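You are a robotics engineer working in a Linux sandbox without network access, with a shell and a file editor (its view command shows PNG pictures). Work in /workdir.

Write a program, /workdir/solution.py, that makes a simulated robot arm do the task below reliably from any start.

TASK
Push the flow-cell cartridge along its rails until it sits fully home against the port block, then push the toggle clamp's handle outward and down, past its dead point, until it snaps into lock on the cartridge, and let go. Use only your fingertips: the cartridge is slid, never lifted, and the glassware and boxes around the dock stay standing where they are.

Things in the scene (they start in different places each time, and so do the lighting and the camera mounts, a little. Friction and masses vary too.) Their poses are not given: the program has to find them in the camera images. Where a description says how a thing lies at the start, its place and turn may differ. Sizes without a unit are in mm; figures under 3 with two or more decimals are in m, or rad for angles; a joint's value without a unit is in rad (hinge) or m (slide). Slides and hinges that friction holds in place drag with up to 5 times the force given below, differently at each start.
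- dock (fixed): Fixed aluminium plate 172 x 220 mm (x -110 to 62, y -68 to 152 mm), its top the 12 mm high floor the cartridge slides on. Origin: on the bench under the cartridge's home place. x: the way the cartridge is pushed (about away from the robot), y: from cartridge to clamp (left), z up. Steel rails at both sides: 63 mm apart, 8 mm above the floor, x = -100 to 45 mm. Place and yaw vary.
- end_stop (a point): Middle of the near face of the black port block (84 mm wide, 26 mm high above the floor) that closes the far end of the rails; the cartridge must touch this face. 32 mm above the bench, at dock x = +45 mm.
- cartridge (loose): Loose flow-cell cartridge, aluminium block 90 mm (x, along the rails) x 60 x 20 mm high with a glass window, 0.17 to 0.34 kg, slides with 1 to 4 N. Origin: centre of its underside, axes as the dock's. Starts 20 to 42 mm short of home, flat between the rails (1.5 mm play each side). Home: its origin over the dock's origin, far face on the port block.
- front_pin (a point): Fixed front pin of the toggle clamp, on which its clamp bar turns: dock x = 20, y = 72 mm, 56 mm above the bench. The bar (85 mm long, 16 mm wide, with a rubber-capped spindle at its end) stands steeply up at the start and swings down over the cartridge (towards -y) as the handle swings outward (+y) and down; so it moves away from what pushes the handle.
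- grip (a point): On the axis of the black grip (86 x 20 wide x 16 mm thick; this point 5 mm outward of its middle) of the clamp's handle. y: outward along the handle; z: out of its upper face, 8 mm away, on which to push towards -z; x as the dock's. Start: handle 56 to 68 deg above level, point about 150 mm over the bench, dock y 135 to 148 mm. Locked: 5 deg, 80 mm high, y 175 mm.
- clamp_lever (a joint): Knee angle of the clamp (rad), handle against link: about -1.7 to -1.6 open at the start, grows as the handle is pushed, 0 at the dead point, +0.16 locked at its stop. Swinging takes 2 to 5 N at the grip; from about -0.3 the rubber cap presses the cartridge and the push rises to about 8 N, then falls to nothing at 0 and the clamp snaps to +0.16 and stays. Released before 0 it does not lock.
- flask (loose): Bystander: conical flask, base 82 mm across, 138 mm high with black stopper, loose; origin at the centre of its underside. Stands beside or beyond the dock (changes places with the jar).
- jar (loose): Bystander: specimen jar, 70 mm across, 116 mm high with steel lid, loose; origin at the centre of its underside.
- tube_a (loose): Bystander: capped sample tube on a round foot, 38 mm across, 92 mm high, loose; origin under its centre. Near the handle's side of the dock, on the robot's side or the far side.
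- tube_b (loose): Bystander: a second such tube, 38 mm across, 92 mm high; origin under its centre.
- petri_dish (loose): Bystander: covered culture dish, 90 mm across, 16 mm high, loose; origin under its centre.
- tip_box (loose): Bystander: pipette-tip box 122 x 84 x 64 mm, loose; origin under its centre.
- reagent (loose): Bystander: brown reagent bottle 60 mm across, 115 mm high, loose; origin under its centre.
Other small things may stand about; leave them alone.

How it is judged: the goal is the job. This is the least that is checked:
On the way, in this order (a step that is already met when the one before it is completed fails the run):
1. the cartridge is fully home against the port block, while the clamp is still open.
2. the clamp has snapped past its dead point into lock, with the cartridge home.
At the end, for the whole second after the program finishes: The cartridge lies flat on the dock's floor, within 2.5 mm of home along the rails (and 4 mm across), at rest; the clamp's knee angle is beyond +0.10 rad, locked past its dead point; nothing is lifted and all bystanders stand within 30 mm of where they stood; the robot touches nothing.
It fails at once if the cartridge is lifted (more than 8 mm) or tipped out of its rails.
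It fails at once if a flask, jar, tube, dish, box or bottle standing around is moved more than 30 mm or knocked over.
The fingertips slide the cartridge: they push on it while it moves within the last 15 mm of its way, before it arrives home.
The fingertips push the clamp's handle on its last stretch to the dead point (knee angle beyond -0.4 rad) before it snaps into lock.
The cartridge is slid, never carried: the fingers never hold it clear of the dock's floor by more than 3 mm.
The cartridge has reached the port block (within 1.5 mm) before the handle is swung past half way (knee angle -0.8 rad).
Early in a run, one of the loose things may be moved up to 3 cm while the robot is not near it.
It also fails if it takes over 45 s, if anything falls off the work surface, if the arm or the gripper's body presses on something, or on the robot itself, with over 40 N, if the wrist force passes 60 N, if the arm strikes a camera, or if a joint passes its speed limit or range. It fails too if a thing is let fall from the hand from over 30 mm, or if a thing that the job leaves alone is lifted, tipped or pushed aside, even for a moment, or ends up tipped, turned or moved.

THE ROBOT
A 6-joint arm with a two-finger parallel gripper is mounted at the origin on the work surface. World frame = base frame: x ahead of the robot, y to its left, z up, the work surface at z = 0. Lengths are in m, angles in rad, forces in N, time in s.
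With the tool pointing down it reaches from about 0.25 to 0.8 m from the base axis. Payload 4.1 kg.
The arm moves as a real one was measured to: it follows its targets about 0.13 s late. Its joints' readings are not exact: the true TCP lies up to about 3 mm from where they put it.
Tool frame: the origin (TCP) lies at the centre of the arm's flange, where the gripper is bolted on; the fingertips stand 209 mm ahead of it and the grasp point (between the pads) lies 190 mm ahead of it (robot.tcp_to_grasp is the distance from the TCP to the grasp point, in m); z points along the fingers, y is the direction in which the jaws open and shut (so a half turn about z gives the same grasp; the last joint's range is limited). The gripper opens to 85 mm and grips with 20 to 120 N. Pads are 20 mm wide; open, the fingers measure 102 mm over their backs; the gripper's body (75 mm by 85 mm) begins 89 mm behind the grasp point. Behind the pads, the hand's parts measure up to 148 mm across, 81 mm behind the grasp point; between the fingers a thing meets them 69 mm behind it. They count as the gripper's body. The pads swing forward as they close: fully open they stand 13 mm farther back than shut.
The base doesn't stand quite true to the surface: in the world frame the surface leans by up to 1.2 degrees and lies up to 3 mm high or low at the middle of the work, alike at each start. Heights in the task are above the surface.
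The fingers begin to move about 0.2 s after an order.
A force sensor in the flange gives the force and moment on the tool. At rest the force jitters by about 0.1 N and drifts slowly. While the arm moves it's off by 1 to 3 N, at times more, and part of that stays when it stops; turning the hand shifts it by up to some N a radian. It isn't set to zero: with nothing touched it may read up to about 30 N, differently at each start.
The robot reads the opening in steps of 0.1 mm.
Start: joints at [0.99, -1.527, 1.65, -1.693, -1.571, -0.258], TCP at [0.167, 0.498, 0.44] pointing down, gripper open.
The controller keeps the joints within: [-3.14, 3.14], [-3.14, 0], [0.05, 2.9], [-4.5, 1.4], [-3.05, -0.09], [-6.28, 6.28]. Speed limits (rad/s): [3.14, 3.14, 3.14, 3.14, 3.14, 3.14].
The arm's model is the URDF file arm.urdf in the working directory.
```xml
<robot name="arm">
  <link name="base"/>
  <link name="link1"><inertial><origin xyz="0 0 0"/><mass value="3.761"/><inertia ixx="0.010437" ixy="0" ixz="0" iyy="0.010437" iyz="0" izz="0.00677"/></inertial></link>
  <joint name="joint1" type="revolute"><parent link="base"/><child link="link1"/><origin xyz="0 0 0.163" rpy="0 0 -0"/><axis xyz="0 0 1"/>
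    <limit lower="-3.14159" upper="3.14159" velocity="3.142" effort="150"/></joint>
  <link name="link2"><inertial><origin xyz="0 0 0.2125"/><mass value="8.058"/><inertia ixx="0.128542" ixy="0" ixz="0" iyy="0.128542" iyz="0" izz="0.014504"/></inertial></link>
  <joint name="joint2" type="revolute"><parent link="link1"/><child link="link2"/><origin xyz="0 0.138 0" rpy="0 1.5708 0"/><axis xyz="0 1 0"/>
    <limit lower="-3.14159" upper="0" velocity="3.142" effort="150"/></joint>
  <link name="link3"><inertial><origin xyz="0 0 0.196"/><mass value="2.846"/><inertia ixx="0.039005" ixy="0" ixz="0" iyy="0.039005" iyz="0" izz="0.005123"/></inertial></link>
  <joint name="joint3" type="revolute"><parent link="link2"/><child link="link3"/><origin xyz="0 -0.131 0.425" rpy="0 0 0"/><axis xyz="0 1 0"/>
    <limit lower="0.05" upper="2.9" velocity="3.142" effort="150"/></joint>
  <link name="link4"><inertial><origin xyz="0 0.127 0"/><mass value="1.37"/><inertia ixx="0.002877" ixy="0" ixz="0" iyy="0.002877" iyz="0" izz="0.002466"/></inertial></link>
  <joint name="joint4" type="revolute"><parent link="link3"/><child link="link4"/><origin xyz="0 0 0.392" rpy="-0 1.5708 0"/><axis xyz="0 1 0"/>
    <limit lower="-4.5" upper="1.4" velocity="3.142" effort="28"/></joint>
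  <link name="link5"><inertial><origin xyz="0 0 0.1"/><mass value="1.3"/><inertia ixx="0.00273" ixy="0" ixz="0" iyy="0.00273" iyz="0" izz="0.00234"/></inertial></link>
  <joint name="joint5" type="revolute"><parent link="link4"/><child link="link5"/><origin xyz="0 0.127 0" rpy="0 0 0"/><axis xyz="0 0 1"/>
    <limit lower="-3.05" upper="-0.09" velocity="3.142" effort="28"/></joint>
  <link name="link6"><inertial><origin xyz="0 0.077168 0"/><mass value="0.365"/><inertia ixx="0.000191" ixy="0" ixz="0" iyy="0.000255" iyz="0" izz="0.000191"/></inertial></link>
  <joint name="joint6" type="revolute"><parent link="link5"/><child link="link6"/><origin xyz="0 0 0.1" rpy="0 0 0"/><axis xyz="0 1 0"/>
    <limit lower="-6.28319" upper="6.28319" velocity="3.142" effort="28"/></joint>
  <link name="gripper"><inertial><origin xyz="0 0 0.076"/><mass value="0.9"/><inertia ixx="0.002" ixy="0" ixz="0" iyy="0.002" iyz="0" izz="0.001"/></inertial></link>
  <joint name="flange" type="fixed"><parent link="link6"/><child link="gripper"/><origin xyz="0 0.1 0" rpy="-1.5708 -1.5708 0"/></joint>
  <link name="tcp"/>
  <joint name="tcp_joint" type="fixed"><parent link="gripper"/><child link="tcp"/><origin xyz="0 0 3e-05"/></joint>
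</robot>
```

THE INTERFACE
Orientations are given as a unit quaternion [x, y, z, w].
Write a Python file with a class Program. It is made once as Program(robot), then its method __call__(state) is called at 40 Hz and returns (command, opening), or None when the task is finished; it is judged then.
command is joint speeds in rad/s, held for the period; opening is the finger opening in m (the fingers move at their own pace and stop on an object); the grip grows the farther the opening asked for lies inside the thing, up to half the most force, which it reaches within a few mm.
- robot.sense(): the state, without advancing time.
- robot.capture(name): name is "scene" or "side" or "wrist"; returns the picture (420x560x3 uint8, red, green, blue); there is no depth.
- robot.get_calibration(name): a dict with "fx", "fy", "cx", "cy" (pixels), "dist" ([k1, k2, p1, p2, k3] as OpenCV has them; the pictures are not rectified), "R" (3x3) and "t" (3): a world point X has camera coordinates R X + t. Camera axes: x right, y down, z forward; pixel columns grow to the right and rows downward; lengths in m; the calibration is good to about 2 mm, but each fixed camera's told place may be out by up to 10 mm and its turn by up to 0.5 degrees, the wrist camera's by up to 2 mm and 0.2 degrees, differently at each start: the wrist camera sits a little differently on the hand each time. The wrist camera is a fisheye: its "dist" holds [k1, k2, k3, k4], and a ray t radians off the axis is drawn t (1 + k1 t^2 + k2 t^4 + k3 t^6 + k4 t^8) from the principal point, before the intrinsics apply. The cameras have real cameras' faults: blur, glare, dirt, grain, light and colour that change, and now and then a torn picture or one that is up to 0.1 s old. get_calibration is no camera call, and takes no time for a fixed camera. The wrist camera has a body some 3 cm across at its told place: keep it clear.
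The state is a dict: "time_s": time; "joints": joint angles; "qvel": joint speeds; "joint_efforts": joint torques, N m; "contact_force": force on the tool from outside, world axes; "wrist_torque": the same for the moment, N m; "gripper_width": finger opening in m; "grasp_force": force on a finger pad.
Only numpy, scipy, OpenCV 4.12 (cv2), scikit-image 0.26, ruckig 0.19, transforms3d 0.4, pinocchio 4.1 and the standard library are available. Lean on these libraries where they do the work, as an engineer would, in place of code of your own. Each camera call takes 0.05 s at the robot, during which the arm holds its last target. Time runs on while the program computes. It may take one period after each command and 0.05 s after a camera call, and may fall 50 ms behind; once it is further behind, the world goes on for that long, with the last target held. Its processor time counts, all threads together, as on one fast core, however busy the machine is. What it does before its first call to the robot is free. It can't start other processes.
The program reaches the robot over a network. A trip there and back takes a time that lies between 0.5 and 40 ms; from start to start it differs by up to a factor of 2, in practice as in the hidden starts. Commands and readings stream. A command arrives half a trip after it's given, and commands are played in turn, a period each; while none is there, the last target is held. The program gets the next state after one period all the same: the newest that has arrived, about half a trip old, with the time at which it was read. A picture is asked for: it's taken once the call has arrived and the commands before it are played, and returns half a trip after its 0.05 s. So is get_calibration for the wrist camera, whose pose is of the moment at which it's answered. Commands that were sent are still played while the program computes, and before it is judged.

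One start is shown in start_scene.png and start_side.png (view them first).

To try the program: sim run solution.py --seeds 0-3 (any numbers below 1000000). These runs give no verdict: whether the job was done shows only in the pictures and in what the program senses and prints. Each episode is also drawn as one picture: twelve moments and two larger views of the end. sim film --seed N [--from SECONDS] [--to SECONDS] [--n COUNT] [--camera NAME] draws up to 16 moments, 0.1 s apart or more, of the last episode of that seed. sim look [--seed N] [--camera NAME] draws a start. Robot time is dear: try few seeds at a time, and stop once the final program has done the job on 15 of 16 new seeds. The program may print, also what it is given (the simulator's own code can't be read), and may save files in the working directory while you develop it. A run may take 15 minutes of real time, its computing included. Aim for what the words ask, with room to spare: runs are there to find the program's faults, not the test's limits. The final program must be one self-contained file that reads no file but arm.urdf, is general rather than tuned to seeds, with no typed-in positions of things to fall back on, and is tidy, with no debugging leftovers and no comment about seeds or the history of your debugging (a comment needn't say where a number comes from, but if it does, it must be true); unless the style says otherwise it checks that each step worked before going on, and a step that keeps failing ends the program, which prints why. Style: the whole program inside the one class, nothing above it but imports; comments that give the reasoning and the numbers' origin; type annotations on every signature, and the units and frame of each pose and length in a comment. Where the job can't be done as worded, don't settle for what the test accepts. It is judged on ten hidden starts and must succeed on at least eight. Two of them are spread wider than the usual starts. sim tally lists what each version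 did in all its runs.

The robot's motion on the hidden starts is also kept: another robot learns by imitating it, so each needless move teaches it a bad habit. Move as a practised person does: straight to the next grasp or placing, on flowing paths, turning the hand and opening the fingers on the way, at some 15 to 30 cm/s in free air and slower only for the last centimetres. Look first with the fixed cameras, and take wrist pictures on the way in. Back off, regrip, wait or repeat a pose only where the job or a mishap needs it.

View /workdir/start_scene.png

View /workdir/start_side.png

```bash
cd /workdir; ls -la; sim --help; nproc; python3 -c "import matplotlib; print(matplotlib.__version__)"
```

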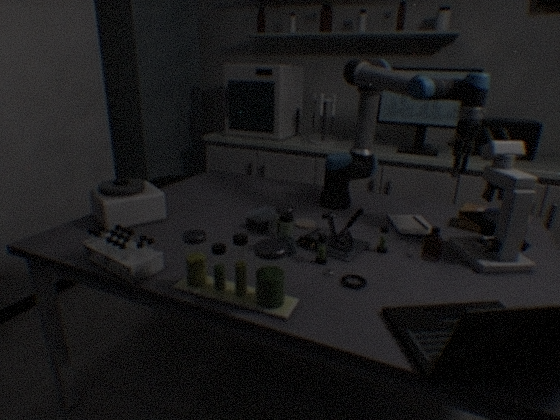

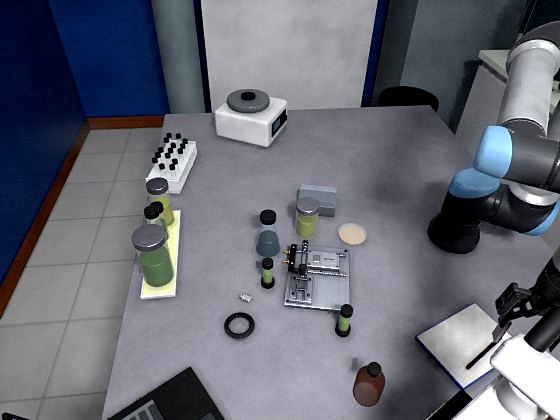

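```text
total 820
drwxr-xr-x  3 agent agent   4096 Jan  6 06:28 .
drwxr-xr-x 23 root  root    4096 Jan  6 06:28 ..
-rw-r--r--  1 agent agent   2852 Jan  1  1970 arm.urdf
drwxr-xr-x  2 agent agent   4096 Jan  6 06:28 pics
-rw-r--r--  1 agent agent 434793 Jan  1  1970 start_scene.png
-rw-r--r--  1 agent agent 382359 Jan  1  1970 start_side.png
usage: sim [-h] {run,look,film,tally} ...

positional arguments:
  {run,look,film,tally}

options:
  -h, --help            show this help message and exit
4
Traceback (most recent call last):
  File "<string>", line 1, in <module>
    import matplotlib; print(matplotlib.__version__)
    ^^^^^^^^^^^^^^^^^
ModuleNotFoundError: No module named 'matplotlib'
```

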